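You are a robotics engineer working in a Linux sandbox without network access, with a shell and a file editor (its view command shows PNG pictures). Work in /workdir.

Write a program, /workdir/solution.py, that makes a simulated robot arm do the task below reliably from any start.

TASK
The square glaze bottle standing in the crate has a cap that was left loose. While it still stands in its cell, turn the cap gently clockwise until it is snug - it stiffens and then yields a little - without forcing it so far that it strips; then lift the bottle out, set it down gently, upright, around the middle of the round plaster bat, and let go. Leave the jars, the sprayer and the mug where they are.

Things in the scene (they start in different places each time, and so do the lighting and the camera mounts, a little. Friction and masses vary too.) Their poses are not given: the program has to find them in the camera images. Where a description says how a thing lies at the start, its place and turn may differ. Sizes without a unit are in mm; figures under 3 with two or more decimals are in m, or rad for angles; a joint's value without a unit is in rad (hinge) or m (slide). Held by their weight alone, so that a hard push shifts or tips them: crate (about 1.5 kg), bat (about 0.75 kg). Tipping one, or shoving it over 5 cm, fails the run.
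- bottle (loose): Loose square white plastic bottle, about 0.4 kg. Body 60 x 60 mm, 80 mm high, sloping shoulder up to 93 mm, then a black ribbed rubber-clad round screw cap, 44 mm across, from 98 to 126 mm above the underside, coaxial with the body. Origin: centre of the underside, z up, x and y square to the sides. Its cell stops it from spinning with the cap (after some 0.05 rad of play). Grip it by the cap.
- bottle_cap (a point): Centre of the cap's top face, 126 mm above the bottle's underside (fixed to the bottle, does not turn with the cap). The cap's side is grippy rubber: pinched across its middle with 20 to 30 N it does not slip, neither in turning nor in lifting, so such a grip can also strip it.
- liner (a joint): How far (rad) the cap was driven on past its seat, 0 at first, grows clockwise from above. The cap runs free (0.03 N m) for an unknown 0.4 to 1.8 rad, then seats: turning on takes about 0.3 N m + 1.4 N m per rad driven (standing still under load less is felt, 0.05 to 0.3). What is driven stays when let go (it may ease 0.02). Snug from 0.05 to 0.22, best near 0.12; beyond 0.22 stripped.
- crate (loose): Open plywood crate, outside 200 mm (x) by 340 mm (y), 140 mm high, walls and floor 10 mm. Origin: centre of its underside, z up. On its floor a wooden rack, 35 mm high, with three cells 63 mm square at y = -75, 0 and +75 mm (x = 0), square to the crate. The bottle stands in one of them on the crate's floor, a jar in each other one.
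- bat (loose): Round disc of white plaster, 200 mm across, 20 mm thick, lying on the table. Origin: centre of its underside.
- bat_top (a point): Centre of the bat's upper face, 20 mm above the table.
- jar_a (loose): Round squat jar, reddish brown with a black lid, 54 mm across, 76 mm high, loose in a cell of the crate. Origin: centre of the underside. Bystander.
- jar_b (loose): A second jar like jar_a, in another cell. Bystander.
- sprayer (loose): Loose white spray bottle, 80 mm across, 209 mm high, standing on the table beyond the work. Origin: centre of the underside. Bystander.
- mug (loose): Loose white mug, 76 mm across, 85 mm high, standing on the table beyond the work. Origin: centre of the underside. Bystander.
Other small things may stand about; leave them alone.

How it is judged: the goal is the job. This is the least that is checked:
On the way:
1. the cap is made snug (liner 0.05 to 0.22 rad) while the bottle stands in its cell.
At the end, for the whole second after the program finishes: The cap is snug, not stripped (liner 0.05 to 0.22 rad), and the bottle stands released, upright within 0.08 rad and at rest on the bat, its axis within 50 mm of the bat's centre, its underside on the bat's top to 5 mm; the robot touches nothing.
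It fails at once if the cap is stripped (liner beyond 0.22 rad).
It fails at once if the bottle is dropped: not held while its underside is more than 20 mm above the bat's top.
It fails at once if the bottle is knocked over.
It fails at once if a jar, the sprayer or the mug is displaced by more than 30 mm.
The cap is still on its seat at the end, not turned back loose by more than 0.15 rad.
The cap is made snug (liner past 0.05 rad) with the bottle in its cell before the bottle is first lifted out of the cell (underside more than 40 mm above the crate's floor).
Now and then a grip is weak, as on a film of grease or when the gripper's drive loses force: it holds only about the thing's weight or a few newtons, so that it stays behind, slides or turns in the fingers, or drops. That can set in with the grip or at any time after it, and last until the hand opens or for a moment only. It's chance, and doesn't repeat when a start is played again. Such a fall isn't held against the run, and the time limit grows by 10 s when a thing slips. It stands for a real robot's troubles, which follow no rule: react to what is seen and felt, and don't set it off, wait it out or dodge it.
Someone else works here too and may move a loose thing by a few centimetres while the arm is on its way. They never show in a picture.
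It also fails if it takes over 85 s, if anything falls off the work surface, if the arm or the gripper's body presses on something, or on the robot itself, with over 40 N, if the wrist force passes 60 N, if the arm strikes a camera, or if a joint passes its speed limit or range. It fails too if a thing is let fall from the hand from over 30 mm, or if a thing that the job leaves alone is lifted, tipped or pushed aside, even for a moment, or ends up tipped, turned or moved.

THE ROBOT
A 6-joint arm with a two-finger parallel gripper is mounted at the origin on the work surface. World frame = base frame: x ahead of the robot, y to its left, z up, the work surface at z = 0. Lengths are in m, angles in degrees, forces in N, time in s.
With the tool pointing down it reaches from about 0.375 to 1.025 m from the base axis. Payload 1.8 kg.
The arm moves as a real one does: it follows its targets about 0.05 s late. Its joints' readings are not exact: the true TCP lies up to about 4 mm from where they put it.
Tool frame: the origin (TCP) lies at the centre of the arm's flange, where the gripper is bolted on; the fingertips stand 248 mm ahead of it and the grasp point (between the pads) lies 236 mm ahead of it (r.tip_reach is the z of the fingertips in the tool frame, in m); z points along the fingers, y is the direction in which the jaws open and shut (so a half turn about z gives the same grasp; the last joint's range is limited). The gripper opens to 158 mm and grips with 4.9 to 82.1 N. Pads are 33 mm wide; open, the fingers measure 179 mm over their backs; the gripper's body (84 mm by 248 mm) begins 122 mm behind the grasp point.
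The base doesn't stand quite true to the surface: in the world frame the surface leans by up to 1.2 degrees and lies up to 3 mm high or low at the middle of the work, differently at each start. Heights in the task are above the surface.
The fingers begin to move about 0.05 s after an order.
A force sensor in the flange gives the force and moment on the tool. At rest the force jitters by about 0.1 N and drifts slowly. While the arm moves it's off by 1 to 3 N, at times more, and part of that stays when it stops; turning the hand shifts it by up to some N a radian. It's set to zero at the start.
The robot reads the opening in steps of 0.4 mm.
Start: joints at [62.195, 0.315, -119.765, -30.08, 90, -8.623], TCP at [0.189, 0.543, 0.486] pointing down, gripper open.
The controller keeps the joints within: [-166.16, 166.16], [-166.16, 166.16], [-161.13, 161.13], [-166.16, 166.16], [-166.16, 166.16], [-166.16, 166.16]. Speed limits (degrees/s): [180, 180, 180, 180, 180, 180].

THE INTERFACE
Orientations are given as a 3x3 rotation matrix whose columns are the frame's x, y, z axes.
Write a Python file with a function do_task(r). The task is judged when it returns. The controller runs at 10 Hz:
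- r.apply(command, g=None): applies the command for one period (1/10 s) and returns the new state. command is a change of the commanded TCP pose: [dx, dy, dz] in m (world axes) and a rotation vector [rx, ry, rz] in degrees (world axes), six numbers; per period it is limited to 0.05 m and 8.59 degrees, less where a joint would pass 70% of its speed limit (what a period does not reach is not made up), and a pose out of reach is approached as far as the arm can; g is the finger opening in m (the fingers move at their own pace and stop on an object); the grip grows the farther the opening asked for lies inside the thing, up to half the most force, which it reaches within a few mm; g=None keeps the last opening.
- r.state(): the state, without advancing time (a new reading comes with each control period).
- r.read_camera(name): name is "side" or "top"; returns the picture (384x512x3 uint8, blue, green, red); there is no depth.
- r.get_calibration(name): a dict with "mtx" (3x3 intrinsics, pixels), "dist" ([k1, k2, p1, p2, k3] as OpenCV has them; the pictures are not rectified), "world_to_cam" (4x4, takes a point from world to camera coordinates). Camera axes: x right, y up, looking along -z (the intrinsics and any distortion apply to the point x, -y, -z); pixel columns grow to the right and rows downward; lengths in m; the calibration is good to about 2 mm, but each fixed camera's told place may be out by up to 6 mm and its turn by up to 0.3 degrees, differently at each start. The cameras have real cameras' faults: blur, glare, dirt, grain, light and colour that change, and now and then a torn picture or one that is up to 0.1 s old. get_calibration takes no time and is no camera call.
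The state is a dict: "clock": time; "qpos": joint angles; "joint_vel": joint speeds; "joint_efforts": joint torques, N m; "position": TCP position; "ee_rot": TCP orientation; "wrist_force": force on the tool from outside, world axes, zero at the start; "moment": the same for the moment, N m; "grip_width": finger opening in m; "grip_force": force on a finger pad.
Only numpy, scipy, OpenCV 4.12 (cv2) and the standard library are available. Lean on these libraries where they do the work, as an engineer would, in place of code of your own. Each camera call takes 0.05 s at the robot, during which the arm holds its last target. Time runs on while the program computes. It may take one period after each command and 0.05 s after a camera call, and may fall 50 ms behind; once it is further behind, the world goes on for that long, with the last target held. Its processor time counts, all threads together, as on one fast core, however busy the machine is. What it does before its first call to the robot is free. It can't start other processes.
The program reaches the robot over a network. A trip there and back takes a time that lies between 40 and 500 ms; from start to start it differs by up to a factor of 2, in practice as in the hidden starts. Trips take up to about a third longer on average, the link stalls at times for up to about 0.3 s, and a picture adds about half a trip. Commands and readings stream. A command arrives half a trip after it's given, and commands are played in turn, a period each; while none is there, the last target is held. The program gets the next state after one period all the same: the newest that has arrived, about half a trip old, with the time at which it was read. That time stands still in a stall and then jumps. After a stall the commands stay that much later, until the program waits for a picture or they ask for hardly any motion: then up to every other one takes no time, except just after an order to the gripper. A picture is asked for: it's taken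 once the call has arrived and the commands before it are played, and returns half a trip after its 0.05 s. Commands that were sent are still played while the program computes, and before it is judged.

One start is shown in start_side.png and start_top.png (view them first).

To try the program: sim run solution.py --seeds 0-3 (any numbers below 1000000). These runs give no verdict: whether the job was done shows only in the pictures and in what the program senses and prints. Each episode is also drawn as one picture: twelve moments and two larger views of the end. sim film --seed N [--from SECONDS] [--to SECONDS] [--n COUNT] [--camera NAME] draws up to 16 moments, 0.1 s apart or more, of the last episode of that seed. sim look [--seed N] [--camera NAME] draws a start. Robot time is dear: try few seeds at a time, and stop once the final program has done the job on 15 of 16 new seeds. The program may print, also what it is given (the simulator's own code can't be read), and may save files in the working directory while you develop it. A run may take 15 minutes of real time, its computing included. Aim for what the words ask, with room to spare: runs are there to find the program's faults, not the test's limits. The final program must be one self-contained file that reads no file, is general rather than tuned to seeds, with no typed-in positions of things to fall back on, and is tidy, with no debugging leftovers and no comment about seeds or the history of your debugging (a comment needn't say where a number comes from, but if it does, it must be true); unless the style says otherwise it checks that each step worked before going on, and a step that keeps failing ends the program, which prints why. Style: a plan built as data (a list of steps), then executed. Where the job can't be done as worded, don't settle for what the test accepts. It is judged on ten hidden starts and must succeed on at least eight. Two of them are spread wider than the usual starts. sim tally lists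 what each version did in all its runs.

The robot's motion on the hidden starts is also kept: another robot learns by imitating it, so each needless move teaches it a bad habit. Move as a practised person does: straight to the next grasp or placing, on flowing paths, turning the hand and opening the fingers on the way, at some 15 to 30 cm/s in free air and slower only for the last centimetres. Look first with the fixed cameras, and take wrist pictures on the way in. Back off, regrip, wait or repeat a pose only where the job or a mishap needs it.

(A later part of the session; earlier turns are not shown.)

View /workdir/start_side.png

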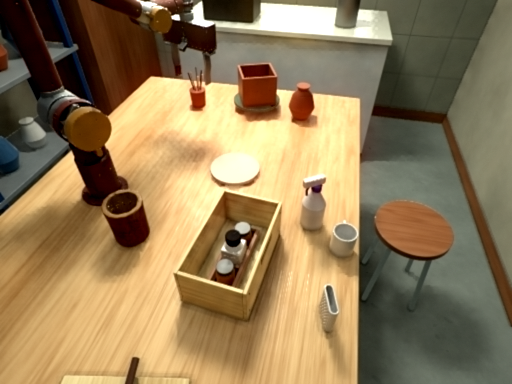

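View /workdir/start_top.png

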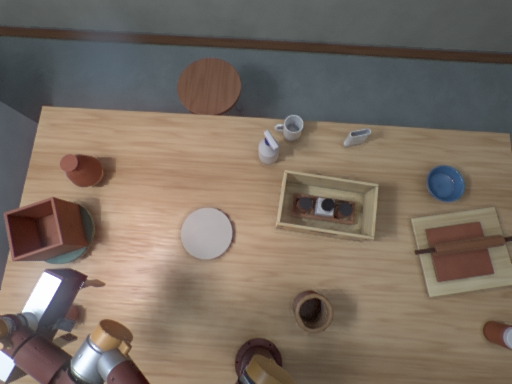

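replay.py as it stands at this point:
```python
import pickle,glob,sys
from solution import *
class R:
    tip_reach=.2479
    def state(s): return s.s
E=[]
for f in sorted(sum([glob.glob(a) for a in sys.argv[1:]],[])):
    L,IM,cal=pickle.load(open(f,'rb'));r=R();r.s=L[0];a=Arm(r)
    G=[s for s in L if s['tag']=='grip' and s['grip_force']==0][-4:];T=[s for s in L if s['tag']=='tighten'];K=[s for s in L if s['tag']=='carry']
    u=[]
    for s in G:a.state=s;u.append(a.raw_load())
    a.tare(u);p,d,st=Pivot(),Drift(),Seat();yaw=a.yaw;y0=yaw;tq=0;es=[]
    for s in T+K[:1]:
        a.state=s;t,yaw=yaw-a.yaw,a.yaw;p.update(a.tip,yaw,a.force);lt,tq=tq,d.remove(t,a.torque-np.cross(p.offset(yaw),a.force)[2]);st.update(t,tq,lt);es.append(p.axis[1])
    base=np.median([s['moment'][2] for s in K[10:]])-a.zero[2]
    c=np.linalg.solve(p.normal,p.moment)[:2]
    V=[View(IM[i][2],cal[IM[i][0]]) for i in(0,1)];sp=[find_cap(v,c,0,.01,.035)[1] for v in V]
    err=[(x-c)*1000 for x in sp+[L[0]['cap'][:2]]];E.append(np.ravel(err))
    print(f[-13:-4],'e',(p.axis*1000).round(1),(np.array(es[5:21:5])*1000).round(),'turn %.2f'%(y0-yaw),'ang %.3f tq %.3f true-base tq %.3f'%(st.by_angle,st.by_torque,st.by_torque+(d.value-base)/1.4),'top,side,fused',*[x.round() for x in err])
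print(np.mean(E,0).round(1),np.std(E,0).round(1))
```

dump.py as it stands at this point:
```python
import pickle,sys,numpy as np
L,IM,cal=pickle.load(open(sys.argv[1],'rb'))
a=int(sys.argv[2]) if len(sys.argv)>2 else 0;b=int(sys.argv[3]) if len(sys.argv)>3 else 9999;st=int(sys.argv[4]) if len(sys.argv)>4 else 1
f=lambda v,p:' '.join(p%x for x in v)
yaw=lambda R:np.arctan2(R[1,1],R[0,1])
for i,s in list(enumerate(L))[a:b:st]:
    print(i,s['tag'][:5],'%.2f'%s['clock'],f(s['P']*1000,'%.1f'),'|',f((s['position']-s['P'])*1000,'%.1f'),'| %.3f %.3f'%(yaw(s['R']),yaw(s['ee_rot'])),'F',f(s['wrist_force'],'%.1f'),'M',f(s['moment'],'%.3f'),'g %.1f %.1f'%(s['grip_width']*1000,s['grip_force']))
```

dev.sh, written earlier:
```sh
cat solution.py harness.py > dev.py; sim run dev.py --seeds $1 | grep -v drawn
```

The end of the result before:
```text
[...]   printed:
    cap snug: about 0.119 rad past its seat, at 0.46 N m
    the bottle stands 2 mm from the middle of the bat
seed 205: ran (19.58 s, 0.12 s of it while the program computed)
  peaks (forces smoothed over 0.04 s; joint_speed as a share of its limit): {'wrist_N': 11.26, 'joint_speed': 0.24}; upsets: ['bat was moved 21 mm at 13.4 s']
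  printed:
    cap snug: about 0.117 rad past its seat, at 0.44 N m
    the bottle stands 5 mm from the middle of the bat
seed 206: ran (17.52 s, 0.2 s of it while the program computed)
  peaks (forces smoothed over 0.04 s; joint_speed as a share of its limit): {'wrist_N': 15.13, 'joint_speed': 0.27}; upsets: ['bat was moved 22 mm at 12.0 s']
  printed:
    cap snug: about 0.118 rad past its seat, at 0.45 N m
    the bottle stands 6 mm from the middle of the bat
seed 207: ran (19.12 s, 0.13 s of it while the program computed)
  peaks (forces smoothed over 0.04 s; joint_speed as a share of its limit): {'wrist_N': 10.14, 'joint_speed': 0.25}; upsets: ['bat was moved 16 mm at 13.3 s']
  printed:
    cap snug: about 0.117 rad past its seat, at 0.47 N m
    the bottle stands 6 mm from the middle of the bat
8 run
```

```bash
cd /workdir; mv logs/* old2; bash dev.sh 203; python3 replay.py 'logs/*'; python3 dump.py logs/r_* | grep -vE "reach" | awk '$2!="carry" || NR<100'
```

```bash
cd /workdir; cp $(ls -tr pics/film_*_203.png | head -1) a.png
```

View /workdir/a.png

```text
seed 203: ran (18.26 s, 0.1 s of it while the program computed)
  peaks (forces smoothed over 0.04 s; joint_speed as a share of its limit): {'wrist_N': 26.38, 'joint_speed': 0.34}; upsets: ['bat was moved 23 mm at 12.5 s']
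  printed:
    cap snug: about 0.115 rad past its seat, at 0.46 N m
    the bottle stands 12 mm from the middle of the bat
    /workdir/logs/r_561_241.pkl capmove [0. 0. 0.] batmove [-12.  21.] gripshift [2.1 0.4 0. ]
    seat [0.118 0.112] turnshift [ 7.  -3.8  0. ] n 43 maxM 0.56 nimg 8 setdown 18
1 run
22 desce 3.17 562.6 244.0 447.7 | 0.3 0.3 3.6 | 0.179 0.179 F 1.0 -1.1 -0.3 M -0.009 -0.005 0.020 g 89.9 0.0
23 desce 3.28 562.4 243.2 439.8 | 0.7 1.1 9.6 | 0.179 0.180 F 1.3 -1.1 -0.8 M -0.002 0.023 0.025 g 89.9 0.0
24 desce 3.38 562.2 242.2 428.3 | 0.9 1.1 13.3 | 0.179 0.179 F 0.9 -1.2 -0.1 M 0.009 0.009 0.024 g 89.9 0.0
25 desce 3.48 562.0 241.6 416.8 | 0.7 0.6 13.1 | 0.179 0.179 F 0.7 -1.7 -0.9 M 0.030 -0.071 0.028 g 89.9 0.0
26 desce 3.55 561.9 241.2 405.3 | 0.4 0.1 15.3 | 0.179 0.179 F -0.2 -2.4 -1.2 M -0.077 0.098 0.026 g 89.9 0.0
27 desce 3.55 561.9 241.2 393.8 | 0.4 0.1 26.8 | 0.179 0.179 F -0.2 -2.4 -1.2 M -0.077 0.098 0.026 g 89.9 0.0
28 desce 3.78 561.9 241.2 382.3 | -0.2 -1.1 17.8 | 0.179 0.178 F -1.3 -3.3 -4.7 M -0.167 0.190 0.017 g 89.9 0.0
29 desce 3.88 561.9 241.2 370.7 | 1.2 -0.3 33.6 | 0.179 0.179 F -0.1 -1.8 3.0 M -0.075 0.050 0.025 g 89.9 0.0
30 desce 3.98 561.9 241.2 362.8 | 1.5 -0.5 30.2 | 0.179 0.178 F 1.7 -2.1 -0.8 M -0.044 0.023 0.018 g 89.9 0.0
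31 desce 4.08 561.9 241.2 360.1 | 0.4 -0.5 19.0 | 0.179 0.178 F 0.7 -0.9 -0.7 M -0.008 0.125 0.017 g 89.9 0.0
32 grip 4.18 561.9 241.2 360.1 | 0.9 -0.6 7.7 | 0.179 0.178 F 0.9 -1.3 -0.9 M 0.000 -0.018 0.022 g 89.9 0.0
33 grip 4.28 561.9 241.2 360.1 | 0.6 -0.6 0.3 | 0.179 0.178 F 0.7 -0.9 -2.0 M 0.046 0.006 0.019 g 89.9 0.0
34 grip 4.33 561.9 241.2 360.1 | 0.4 -0.8 -1.5 | 0.179 0.178 F -0.4 -1.3 -1.5 M -0.107 0.085 0.004 g 89.9 0.0
35 grip 4.47 561.9 241.2 360.1 | 0.8 -0.6 -0.7 | 0.179 0.178 F 1.3 -1.6 -0.5 M 0.001 -0.004 0.028 g 75.1 0.0
36 grip 4.58 561.9 241.2 360.1 | 0.6 -0.6 -1.2 | 0.179 0.178 F 0.1 -1.3 -1.0 M -0.022 0.082 0.027 g 66.7 0.0
37 grip 4.68 561.9 241.2 360.1 | 0.8 -0.6 -0.9 | 0.179 0.178 F 1.0 -0.7 -0.5 M -0.043 0.024 0.010 g 61.3 0.0
38 grip 4.78 561.9 241.2 360.1 | 0.7 -0.6 -1.1 | 0.179 0.178 F 0.4 -1.6 -0.4 M -0.022 0.064 0.020 g 57.5 0.0
39 grip 4.88 561.9 241.2 360.1 | 0.7 -0.6 -0.9 | 0.179 0.178 F 0.8 -1.8 -0.6 M -0.013 0.050 0.024 g 53.3 0.0
40 grip 4.98 561.9 241.2 360.1 | 0.7 -0.6 -1.0 | 0.179 0.178 F 0.7 -1.2 -0.8 M -0.028 0.045 0.019 g 49.5 0.0
41 grip 5.08 561.9 241.2 360.1 | 0.7 -0.5 -0.9 | 0.179 0.178 F 2.1 -1.0 -1.8 M 0.086 -0.339 0.030 g 46.1 1.0
42 grip 5.17 564.0 241.6 360.1 | -1.3 -0.9 -0.7 | 0.179 0.179 F 1.6 -1.3 0.8 M 0.127 -0.404 0.037 g 43.1 39.7
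43 grip 5.28 564.0 241.6 360.1 | -1.2 -0.9 -0.7 | 0.179 0.179 F 1.6 -1.0 0.1 M 0.102 -0.369 0.025 g 43.1 41.0
44 tight 5.38 564.1 241.6 360.1 | -1.3 -0.9 -0.7 | 0.159 0.179 F 1.7 -0.9 -0.5 M 0.101 -0.312 0.032 g 43.1 41.0
45 tight 5.48 564.2 241.6 360.1 | -1.2 -0.8 -0.7 | 0.119 0.179 F 1.6 -0.8 -1.5 M 0.028 -0.163 0.023 g 43.1 41.0
46 tight 5.58 564.2 241.6 360.1 | -1.2 -0.8 -0.7 | 0.079 0.177 F 0.9 -1.3 -2.9 M -0.046 -0.008 0.064 g 43.1 41.0
47 tight 5.68 564.2 241.6 360.1 | -0.8 -0.8 -0.7 | 0.055 0.150 F -0.5 -1.8 -2.1 M -0.135 0.256 0.049 g 43.1 41.0
48 tight 5.78 564.2 241.6 360.1 | -0.5 -0.7 -0.7 | 0.028 0.111 F -0.0 -1.7 -3.6 M -0.054 0.043 0.051 g 43.1 41.0
49 tight 5.88 564.2 241.6 360.1 | -0.5 -0.7 -0.7 | -0.011 0.076 F 0.2 -1.1 -4.0 M -0.046 -0.097 0.051 g 43.1 41.0
50 tight 5.98 564.2 241.6 360.1 | -0.3 -0.6 -0.7 | -0.046 0.049 F -0.4 -0.9 -4.2 M -0.076 -0.013 0.047 g 43.1 41.0
51 tight 6.08 564.2 241.6 360.1 | -0.1 -0.6 -0.7 | -0.073 0.018 F 0.8 -1.1 -3.9 M -0.071 0.044 0.054 g 43.1 41.0
52 tight 6.18 564.3 241.6 360.1 | -0.0 -0.5 -0.6 | -0.104 -0.019 F 0.7 -0.9 -4.8 M -0.039 -0.117 0.063 g 43.1 41.0
53 tight 6.28 564.4 241.5 360.1 | -0.0 -0.5 -0.6 | -0.141 -0.052 F 0.2 0.1 -4.7 M -0.056 -0.242 0.032 g 43.1 41.0
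54 tight 6.38 564.5 241.5 360.1 | 0.0 -0.5 -0.6 | -0.174 -0.080 F 1.5 -0.9 -4.5 M 0.009 -0.394 0.056 g 43.1 41.0
55 tight 6.48 564.7 241.5 360.1 | -0.1 -0.4 -0.5 | -0.202 -0.113 F 1.6 -1.6 -6.0 M 0.014 -0.455 0.062 g 43.1 41.0
56 tight 6.58 565.0 241.5 360.1 | -0.2 -0.4 -0.5 | -0.235 -0.149 F 1.0 -0.5 -5.0 M -0.015 -0.537 0.045 g 43.1 41.0
57 tight 6.68 565.4 241.4 360.1 | -0.5 -0.3 -0.5 | -0.271 -0.181 F 0.6 -0.7 -5.3 M -0.040 -0.567 0.054 g 43.1 41.0
58 tight 6.78 565.8 241.4 360.1 | -0.6 -0.2 -0.5 | -0.303 -0.211 F 0.6 -0.6 -6.4 M -0.081 -0.522 0.052 g 43.1 41.0
59 tight 6.88 566.1 241.3 360.1 | -0.6 -0.1 -0.5 | -0.333 -0.244 F 0.0 -0.4 -5.1 M -0.121 -0.568 0.048 g 43.1 41.0
60 tight 6.97 566.6 241.2 360.1 | -0.7 0.1 -0.5 | -0.366 -0.276 F 0.2 -0.6 -5.2 M -0.149 -0.515 0.057 g 43.1 41.0
61 tight 7.08 566.9 241.1 360.1 | -0.8 0.2 -0.5 | -0.398 -0.309 F 0.5 -0.5 -4.7 M -0.182 -0.461 0.051 g 43.1 41.0
62 tight 7.18 567.3 241.0 360.1 | -0.8 0.4 -0.5 | -0.431 -0.340 F 0.1 -1.1 -4.3 M -0.197 -0.416 0.060 g 43.1 41.0
63 tight 7.28 567.6 240.9 360.1 | -0.8 0.5 -0.5 | -0.462 -0.373 F -0.2 -0.4 -4.9 M -0.221 -0.362 0.049 g 43.1 41.0
64 tight 7.38 567.9 240.8 360.1 | -0.7 0.4 -0.5 | -0.495 -0.405 F -0.7 0.0 -4.6 M -0.174 -0.265 0.044 g 43.1 41.0
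65 tight 7.48 568.2 240.7 360.1 | -0.6 0.4 -0.6 | -0.527 -0.438 F -1.1 -1.3 -4.0 M -0.192 -0.118 0.048 g 43.1 41.0
66 tight 7.58 568.4 240.6 360.1 | -0.6 0.5 -0.6 | -0.560 -0.470 F -1.9 -0.2 -3.4 M -0.210 -0.064 0.032 g 43.1 41.0
67 tight 7.68 568.6 240.4 360.1 | -0.5 0.5 -0.6 | -0.592 -0.502 F -1.7 0.2 -2.3 M -0.201 -0.004 0.027 g 43.1 41.0
68 tight 7.78 568.8 240.3 360.1 | -0.5 0.5 -0.5 | -0.624 -0.535 F -2.0 -0.1 -3.6 M -0.182 -0.006 0.043 g 43.1 41.0
69 tight 7.88 569.0 240.2 360.1 | -0.5 0.5 -0.5 | -0.657 -0.567 F -2.2 -0.2 -2.5 M -0.184 0.014 0.044 g 43.1 41.0
70 tight 7.98 569.2 240.0 360.1 | -0.5 0.5 -0.5 | -0.689 -0.599 F -1.6 0.2 -3.6 M -0.196 0.023 0.039 g 43.1 41.0
71 tight 8.08 569.4 239.9 360.1 | -0.4 0.6 -0.5 | -0.721 -0.631 F -1.8 -0.7 -3.7 M -0.170 0.028 0.048 g 43.1 41.0
72 tight 8.18 569.6 239.7 360.1 | -0.4 0.6 -0.5 | -0.753 -0.664 F -1.8 -0.1 -3.2 M -0.202 0.016 0.038 g 43.1 41.0
73 tight 8.27 569.8 239.6 360.1 | -0.4 0.6 -0.5 | -0.786 -0.691 F -1.9 0.3 -2.9 M -0.198 0.013 0.041 g 43.1 41.0
74 tight 8.33 569.9 239.4 360.1 | -0.4 0.7 -0.5 | -0.813 -0.712 F -1.7 0.9 -2.4 M -0.208 0.005 0.031 g 43.1 41.0
75 tight 8.47 570.0 239.3 360.1 | -0.3 0.6 -0.5 | -0.834 -0.758 F -2.1 0.9 -3.0 M -0.215 0.005 0.034 g 43.1 41.0
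76 tight 8.58 570.2 239.1 360.1 | -0.3 0.6 -0.5 | -0.874 -0.792 F -1.8 0.7 -2.3 M -0.210 0.002 0.051 g 43.1 41.0
77 tight 8.68 570.4 238.9 360.1 | -0.3 0.6 -0.5 | -0.914 -0.818 F -1.5 0.9 -2.8 M -0.193 0.079 0.037 g 43.1 41.0
78 tight 8.78 570.5 238.7 360.1 | -0.1 0.5 -0.5 | -0.940 -0.845 F -2.5 1.1 -3.2 M -0.175 0.105 0.042 g 43.1 41.0
79 tight 8.88 570.6 238.6 360.1 | -0.0 0.3 -0.5 | -0.967 -0.884 F -3.2 1.7 -2.3 M -0.159 0.140 0.037 g 43.1 41.0
80 tight 8.98 570.8 238.4 360.1 | 0.0 0.3 -0.4 | -1.006 -0.920 F -2.3 1.8 -1.8 M -0.147 0.140 0.043 g 43.1 41.0
81 tight 9.07 570.9 238.2 360.1 | 0.0 0.4 -0.4 | -1.042 -0.944 F -2.1 2.1 -1.8 M -0.150 0.163 0.032 g 43.1 41.0
82 tight 9.18 571.0 238.0 360.1 | 0.1 0.3 -0.5 | -1.066 -0.974 F -2.3 2.3 -4.5 M -0.044 -0.167 0.032 g 43.1 41.0
83 tight 9.28 571.1 237.8 360.1 | 0.2 0.2 -0.5 | -1.096 -1.013 F -2.3 2.1 -3.4 M -0.191 0.037 0.358 g 43.1 41.0
84 tight 9.38 571.1 237.8 360.1 | 0.3 0.1 -0.5 | -1.099 -1.045 F -1.8 2.8 -2.3 M -0.182 0.045 0.394 g 43.1 41.0
85 tight 9.48 571.1 237.8 360.1 | 0.4 -0.1 -0.5 | -1.102 -1.072 F -1.6 2.5 -1.9 M -0.167 0.021 0.434 g 43.1 41.0
86 tight 9.57 571.1 237.8 360.1 | 0.5 -0.3 -0.5 | -1.102 -1.094 F -2.6 1.6 -2.3 M -0.141 0.061 0.464 g 43.1 41.0
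87 carry 9.68 571.1 237.8 363.0 | 0.5 -0.3 -3.5 | -1.089 -1.099 F -3.0 1.8 -2.9 M -0.143 0.033 0.477 g 43.1 41.0
88 carry 9.78 571.1 237.8 371.8 | 0.6 -0.3 -12.3 | -1.087 -1.101 F -0.8 2.1 -4.1 M -0.018 -0.351 0.429 g 43.1 41.0
89 carry 9.88 571.1 237.8 386.5 | 1.0 -0.6 -26.5 | -1.087 -1.093 F 3.0 4.2 -10.3 M 0.323 -1.472 0.208 g 43.1 41.0
90 carry 9.98 571.1 237.8 407.0 | 0.6 -0.7 -37.7 | -1.087 -1.090 F 2.1 2.6 -9.1 M 0.191 -1.258 0.163 g 43.1 41.0
91 carry 10.07 571.1 237.8 433.3 | 0.8 -0.6 -48.0 | -1.087 -1.091 F 0.7 3.3 -7.2 M 0.157 -0.717 0.061 g 43.1 41.0
92 carry 10.18 571.1 237.8 461.7 | 0.3 -0.8 -53.7 | -1.087 -1.091 F -1.3 2.1 -7.1 M -0.319 -0.098 0.004 g 43.1 41.0
93 carry 10.28 570.6 236.3 489.9 | 0.5 0.8 -57.5 | -1.087 -1.091 F -2.3 1.1 -5.3 M -0.161 -0.064 0.025 g 43.1 41.0
94 carry 10.28 568.5 230.6 517.5 | 2.6 6.5 -85.1 | -1.087 -1.091 F -2.3 1.1 -5.3 M -0.161 -0.064 0.025 g 43.1 41.0
95 carry 10.47 564.3 218.9 542.8 | 6.5 16.8 -52.2 | -1.087 -1.091 F -1.5 2.6 -0.9 M -0.158 -0.108 0.006 g 43.1 41.0
96 carry 10.58 557.6 200.5 563.0 | 10.6 28.9 -49.4 | -1.087 -1.090 F -2.8 2.5 -8.6 M -0.402 0.137 0.033 g 43.1 41.0
97 carry 10.68 549.1 177.1 576.4 | 14.9 40.6 -35.6 | -1.087 -1.089 F -0.4 4.5 -5.4 M -0.055 -0.307 0.027 g 43.1 41.0
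98 carry 10.78 539.7 151.3 583.0 | 17.7 47.5 -20.3 | -1.087 -1.089 F -0.1 1.6 -4.2 M -0.322 -0.235 0.017 g 43.1 41.0
99 carry 10.88 530.1 124.7 584.9 | 19.4 50.6 -6.9 | -1.087 -1.089 F -0.5 2.2 -2.9 M -0.177 -0.136 0.011 g 43.1 41.0
100 carry 10.97 520.5 98.1 584.9 | 20.6 53.3 1.3 | -1.087 -1.090 F -1.9 2.1 -2.6 M -0.206 -0.226 0.020 g 43.1 41.0
101 carry 11.00 510.8 71.5 584.9 | 27.8 73.2 1.9 | -1.087 -1.090 F -1.3 2.5 -3.1 M -0.154 -0.042 -0.002 g 43.1 41.0
102 carry 11.18 501.2 44.9 584.9 | 19.7 52.1 1.1 | -1.087 -1.095 F -5.4 -5.1 -5.3 M -0.955 0.472 -0.010 g 43.1 41.0
103 carry 11.28 491.5 18.2 584.9 | 25.7 69.1 1.2 | -1.087 -1.086 F 2.1 18.3 -3.8 M 3.322 -0.739 -0.058 g 43.1 40.9
104 carry 11.38 481.9 -8.4 584.4 | 25.2 65.3 1.6 | -1.087 -1.091 F -1.3 -5.2 -5.2 M -1.430 -0.019 0.023 g 43.1 41.0
105 carry 11.47 472.3 -34.6 580.0 | 25.4 69.5 6.0 | -1.087 -1.088 F -2.6 7.9 -5.8 M 0.723 0.011 0.004 g 43.1 41.0
106 carry 11.58 463.4 -59.4 569.7 | 23.9 64.0 16.6 | -1.087 -1.090 F -1.4 0.2 -5.8 M -0.588 0.029 0.010 g 43.1 41.0
107 carry 11.68 455.8 -80.3 552.5 | 21.9 59.2 32.5 | -1.087 -1.089 F -1.1 2.7 -4.2 M -0.158 -0.201 0.003 g 43.1 41.0
108 carry 11.78 450.4 -95.0 529.1 | 17.5 48.1 48.2 | -1.087 -1.090 F -2.6 3.9 -3.5 M -0.330 0.022 0.002 g 43.1 41.0
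109 carry 11.78 447.5 -103.1 502.2 | 20.5 56.3 75.1 | -1.087 -1.090 F -2.6 3.9 -3.5 M -0.330 0.022 0.002 g 43.1 41.0
110 carry 11.78 446.4 -106.2 474.1 | 21.6 59.4 103.2 | -1.087 -1.090 F -2.6 3.9 -3.5 M -0.330 0.022 0.002 g 43.1 41.0
111 carry 12.08 446.2 -106.5 447.8 | 1.8 10.2 77.0 | -1.087 -1.095 F -5.4 -1.7 -14.3 M -0.947 1.039 0.005 g 43.1 41.0
112 carry 12.18 446.2 -106.5 427.3 | 3.7 8.4 97.7 | -1.087 -1.086 F 6.4 6.5 6.4 M 0.595 -1.656 0.014 g 43.1 41.0
113 carry 12.28 446.2 -106.5 412.6 | 1.2 0.7 80.6 | -1.087 -1.090 F -4.8 -1.8 -5.6 M -1.078 0.522 0.005 g 43.1 41.0
114 carry 12.39 446.2 -106.5 403.8 | -0.2 0.7 54.0 | -1.087 -1.089 F -4.1 2.1 -7.0 M -0.115 0.213 0.018 g 43.1 41.0
115 carry 12.48 446.2 -106.5 400.9 | 0.8 0.1 37.5 | -1.087 -1.089 F -0.5 3.7 -6.1 M -0.087 -0.092 0.008 g 43.1 41.0
116 sight 13.10 445.3 -104.8 400.5 | 1.9 -1.9 1.1 | -1.087 -1.087 F -1.4 1.6 -5.0 M -0.184 -0.060 0.017 g 43.1 41.0
117 sight 13.22 442.3 -99.6 399.2 | 4.2 -6.9 1.4 | -1.087 -1.087 F -1.6 2.2 -4.6 M -0.161 -0.136 0.015 g 43.1 41.0
118 sight 13.32 438.2 -92.5 397.6 | 5.9 -12.4 0.3 | -1.087 -1.091 F 0.1 0.5 -3.9 M -0.442 -0.158 -0.001 g 43.1 41.0
119 sight 13.42 435.2 -87.3 396.3 | 4.5 -10.7 -1.4 | -1.087 -1.092 F -0.4 2.6 -5.5 M -0.062 -0.051 -0.012 g 43.1 41.0
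120 sight 13.52 434.2 -85.5 395.9 | 1.9 -5.6 -1.6 | -1.087 -1.090 F -1.8 1.9 -5.7 M -0.079 -0.077 0.017 g 43.1 41.0
121 set_d 13.62 434.2 -85.5 393.9 | 0.4 -1.6 0.6 | -1.087 -1.088 F -1.0 3.8 -6.0 M 0.064 -0.116 -0.000 g 43.1 41.0
122 set_d 13.70 434.2 -85.5 389.9 | 0.3 -0.9 5.1 | -1.087 -1.088 F -1.1 2.5 -4.8 M -0.187 -0.054 0.017 g 43.1 41.0
123 set_d 13.82 434.2 -85.5 385.5 | 0.6 -0.7 8.6 | -1.087 -1.087 F -0.5 2.2 -3.4 M -0.150 -0.255 0.020 g 43.1 41.0
124 set_d 13.92 434.2 -85.5 382.9 | 0.3 -0.5 5.3 | -1.087 -1.087 F -1.4 2.1 -5.0 M -0.156 -0.039 0.004 g 43.1 41.0
125 set_d 14.02 434.2 -85.5 381.3 | 0.0 -0.3 1.7 | -1.087 -1.087 F -2.5 2.1 -6.0 M -0.135 0.051 0.010 g 43.1 41.0
126 set_d 14.12 434.2 -85.5 380.2 | 0.5 -0.4 1.2 | -1.087 -1.087 F -0.9 1.9 -5.3 M -0.135 -0.103 -0.001 g 43.1 41.0
127 set_d 14.22 434.2 -85.5 379.1 | 0.7 -0.5 1.3 | -1.087 -1.087 F -1.5 1.9 -5.1 M -0.133 -0.104 0.008 g 43.1 41.0
128 set_d 14.32 434.2 -85.5 378.0 | 0.6 -0.5 1.1 | -1.087 -1.087 F -2.0 2.6 -5.2 M -0.145 -0.094 0.010 g 43.1 41.0
129 set_d 14.42 434.2 -85.5 376.9 | 0.6 -0.5 1.1 | -1.087 -1.087 F -1.8 2.6 -4.7 M -0.136 -0.114 0.020 g 43.1 41.0
130 set_d 14.52 434.2 -85.5 375.8 | 0.6 -0.5 1.0 | -1.087 -1.087 F -1.3 2.2 -5.0 M -0.146 -0.096 0.012 g 43.1 41.0
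131 set_d 14.62 434.2 -85.5 374.7 | 0.6 -0.5 0.9 | -1.087 -1.087 F -1.4 1.8 -4.9 M -0.125 -0.091 0.019 g 43.1 41.0
132 set_d 14.72 434.2 -85.5 373.6 | 0.6 -0.5 0.9 | -1.087 -1.087 F -1.0 1.6 -5.6 M -0.131 -0.084 0.006 g 43.1 41.0
133 set_d 14.82 434.2 -85.5 372.5 | 0.5 -0.4 1.2 | -1.087 -1.087 F -1.8 2.5 -5.1 M -0.165 0.002 -0.003 g 43.1 41.0
134 set_d 14.92 434.2 -85.5 371.4 | 0.7 -0.5 1.6 | -1.087 -1.087 F -0.9 2.2 -4.9 M -0.170 -0.108 0.009 g 43.1 41.0
135 set_d 14.97 434.2 -85.5 370.3 | 0.6 -0.5 1.9 | -1.087 -1.087 F -1.9 2.0 -5.4 M -0.152 -0.089 0.015 g 43.1 41.0
136 set_d 14.97 434.2 -85.5 369.2 | 0.6 -0.5 3.0 | -1.087 -1.087 F -1.9 2.0 -5.4 M -0.152 -0.089 0.015 g 43.1 41.0
137 set_d 15.22 434.2 -85.5 368.1 | 1.4 -0.9 3.7 | -1.087 -1.087 F -6.5 3.6 9.1 M 0.413 1.351 0.039 g 43.1 41.0
138 set_d 15.32 434.2 -85.5 369.6 | 1.6 -0.8 2.3 | -1.087 -1.087 F -7.7 4.6 12.6 M 0.640 1.941 0.003 g 43.1 41.0
139 let_g 15.42 434.2 -85.5 369.6 | 2.0 -0.9 2.4 | -1.087 -1.087 F -10.6 6.7 21.8 M 1.217 3.101 -0.032 g 43.1 40.9
140 let_g 15.52 434.2 -85.5 369.6 | 2.1 -0.9 2.4 | -1.087 -1.087 F -12.4 6.4 23.7 M 1.363 3.347 -0.027 g 43.1 40.9
141 let_g 15.62 434.2 -85.5 369.6 | 1.7 -1.0 0.6 | -1.087 -1.087 F -0.1 2.8 -2.0 M -0.140 -0.081 0.005 g 49.5 0.0
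142 let_g 15.72 434.2 -85.5 369.6 | 1.6 -0.7 0.9 | -1.087 -1.087 F -0.7 2.8 0.2 M -0.070 -0.182 0.018 g 77.7 0.0
143 let_g 15.82 434.3 -85.6 372.3 | 0.9 -0.4 -3.3 | -1.087 -1.087 F -1.2 3.9 -1.0 M -0.002 -0.007 -0.001 g 88.4 0.0
144 let_g 15.91 434.4 -85.6 380.6 | 0.9 -0.7 -11.5 | -1.087 -1.087 F -1.3 2.3 -0.0 M -0.265 -0.071 0.007 g 89.9 0.0
145 let_g 16.02 434.6 -85.7 394.3 | -0.2 -0.3 -26.0 | -1.087 -1.087 F -1.7 1.5 -1.6 M -0.251 0.022 0.005 g 89.9 0.0
146 let_g 16.11 434.9 -85.9 412.6 | -1.9 0.5 -41.7 | -1.087 -1.087 F -2.4 2.6 -2.8 M -0.192 0.078 0.016 g 89.9 0.0
147 let_g 16.22 435.2 -86.0 430.9 | -1.9 0.5 -47.5 | -1.087 -1.087 F -2.1 1.7 -2.0 M -0.282 0.006 0.010 g 89.9 0.0
148 let_g 16.32 435.4 -86.2 449.2 | -1.8 0.6 -49.2 | -1.087 -1.087 F -2.1 2.4 -1.4 M -0.200 -0.003 0.011 g 89.9 0.0
149 let_g 16.42 435.6 -86.3 462.9 | -1.4 0.6 -43.2 | -1.087 -1.087 F -1.6 2.8 -0.5 M -0.132 -0.109 -0.001 g 89.9 0.0
150 let_g 16.52 435.8 -86.3 471.2 | -1.3 0.7 -33.2 | -1.087 -1.087 F -1.3 2.7 -0.6 M -0.045 -0.101 0.022 g 89.9 0.0
151 let_g 16.62 435.8 -86.3 473.9 | -0.9 0.5 -18.9 | -1.087 -1.087 F -1.0 2.4 0.4 M -0.090 -0.162 0.018 g 89.9 0.0
Traceback (most recent call last):
  File "/workdir/replay.py", line 16, in <module>
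    c=np.linalg.solve(p.normal,p.moment)[:2]
                               ^^^^^^^^
AttributeError: 'Pivot' object has no attribute 'moment'
```

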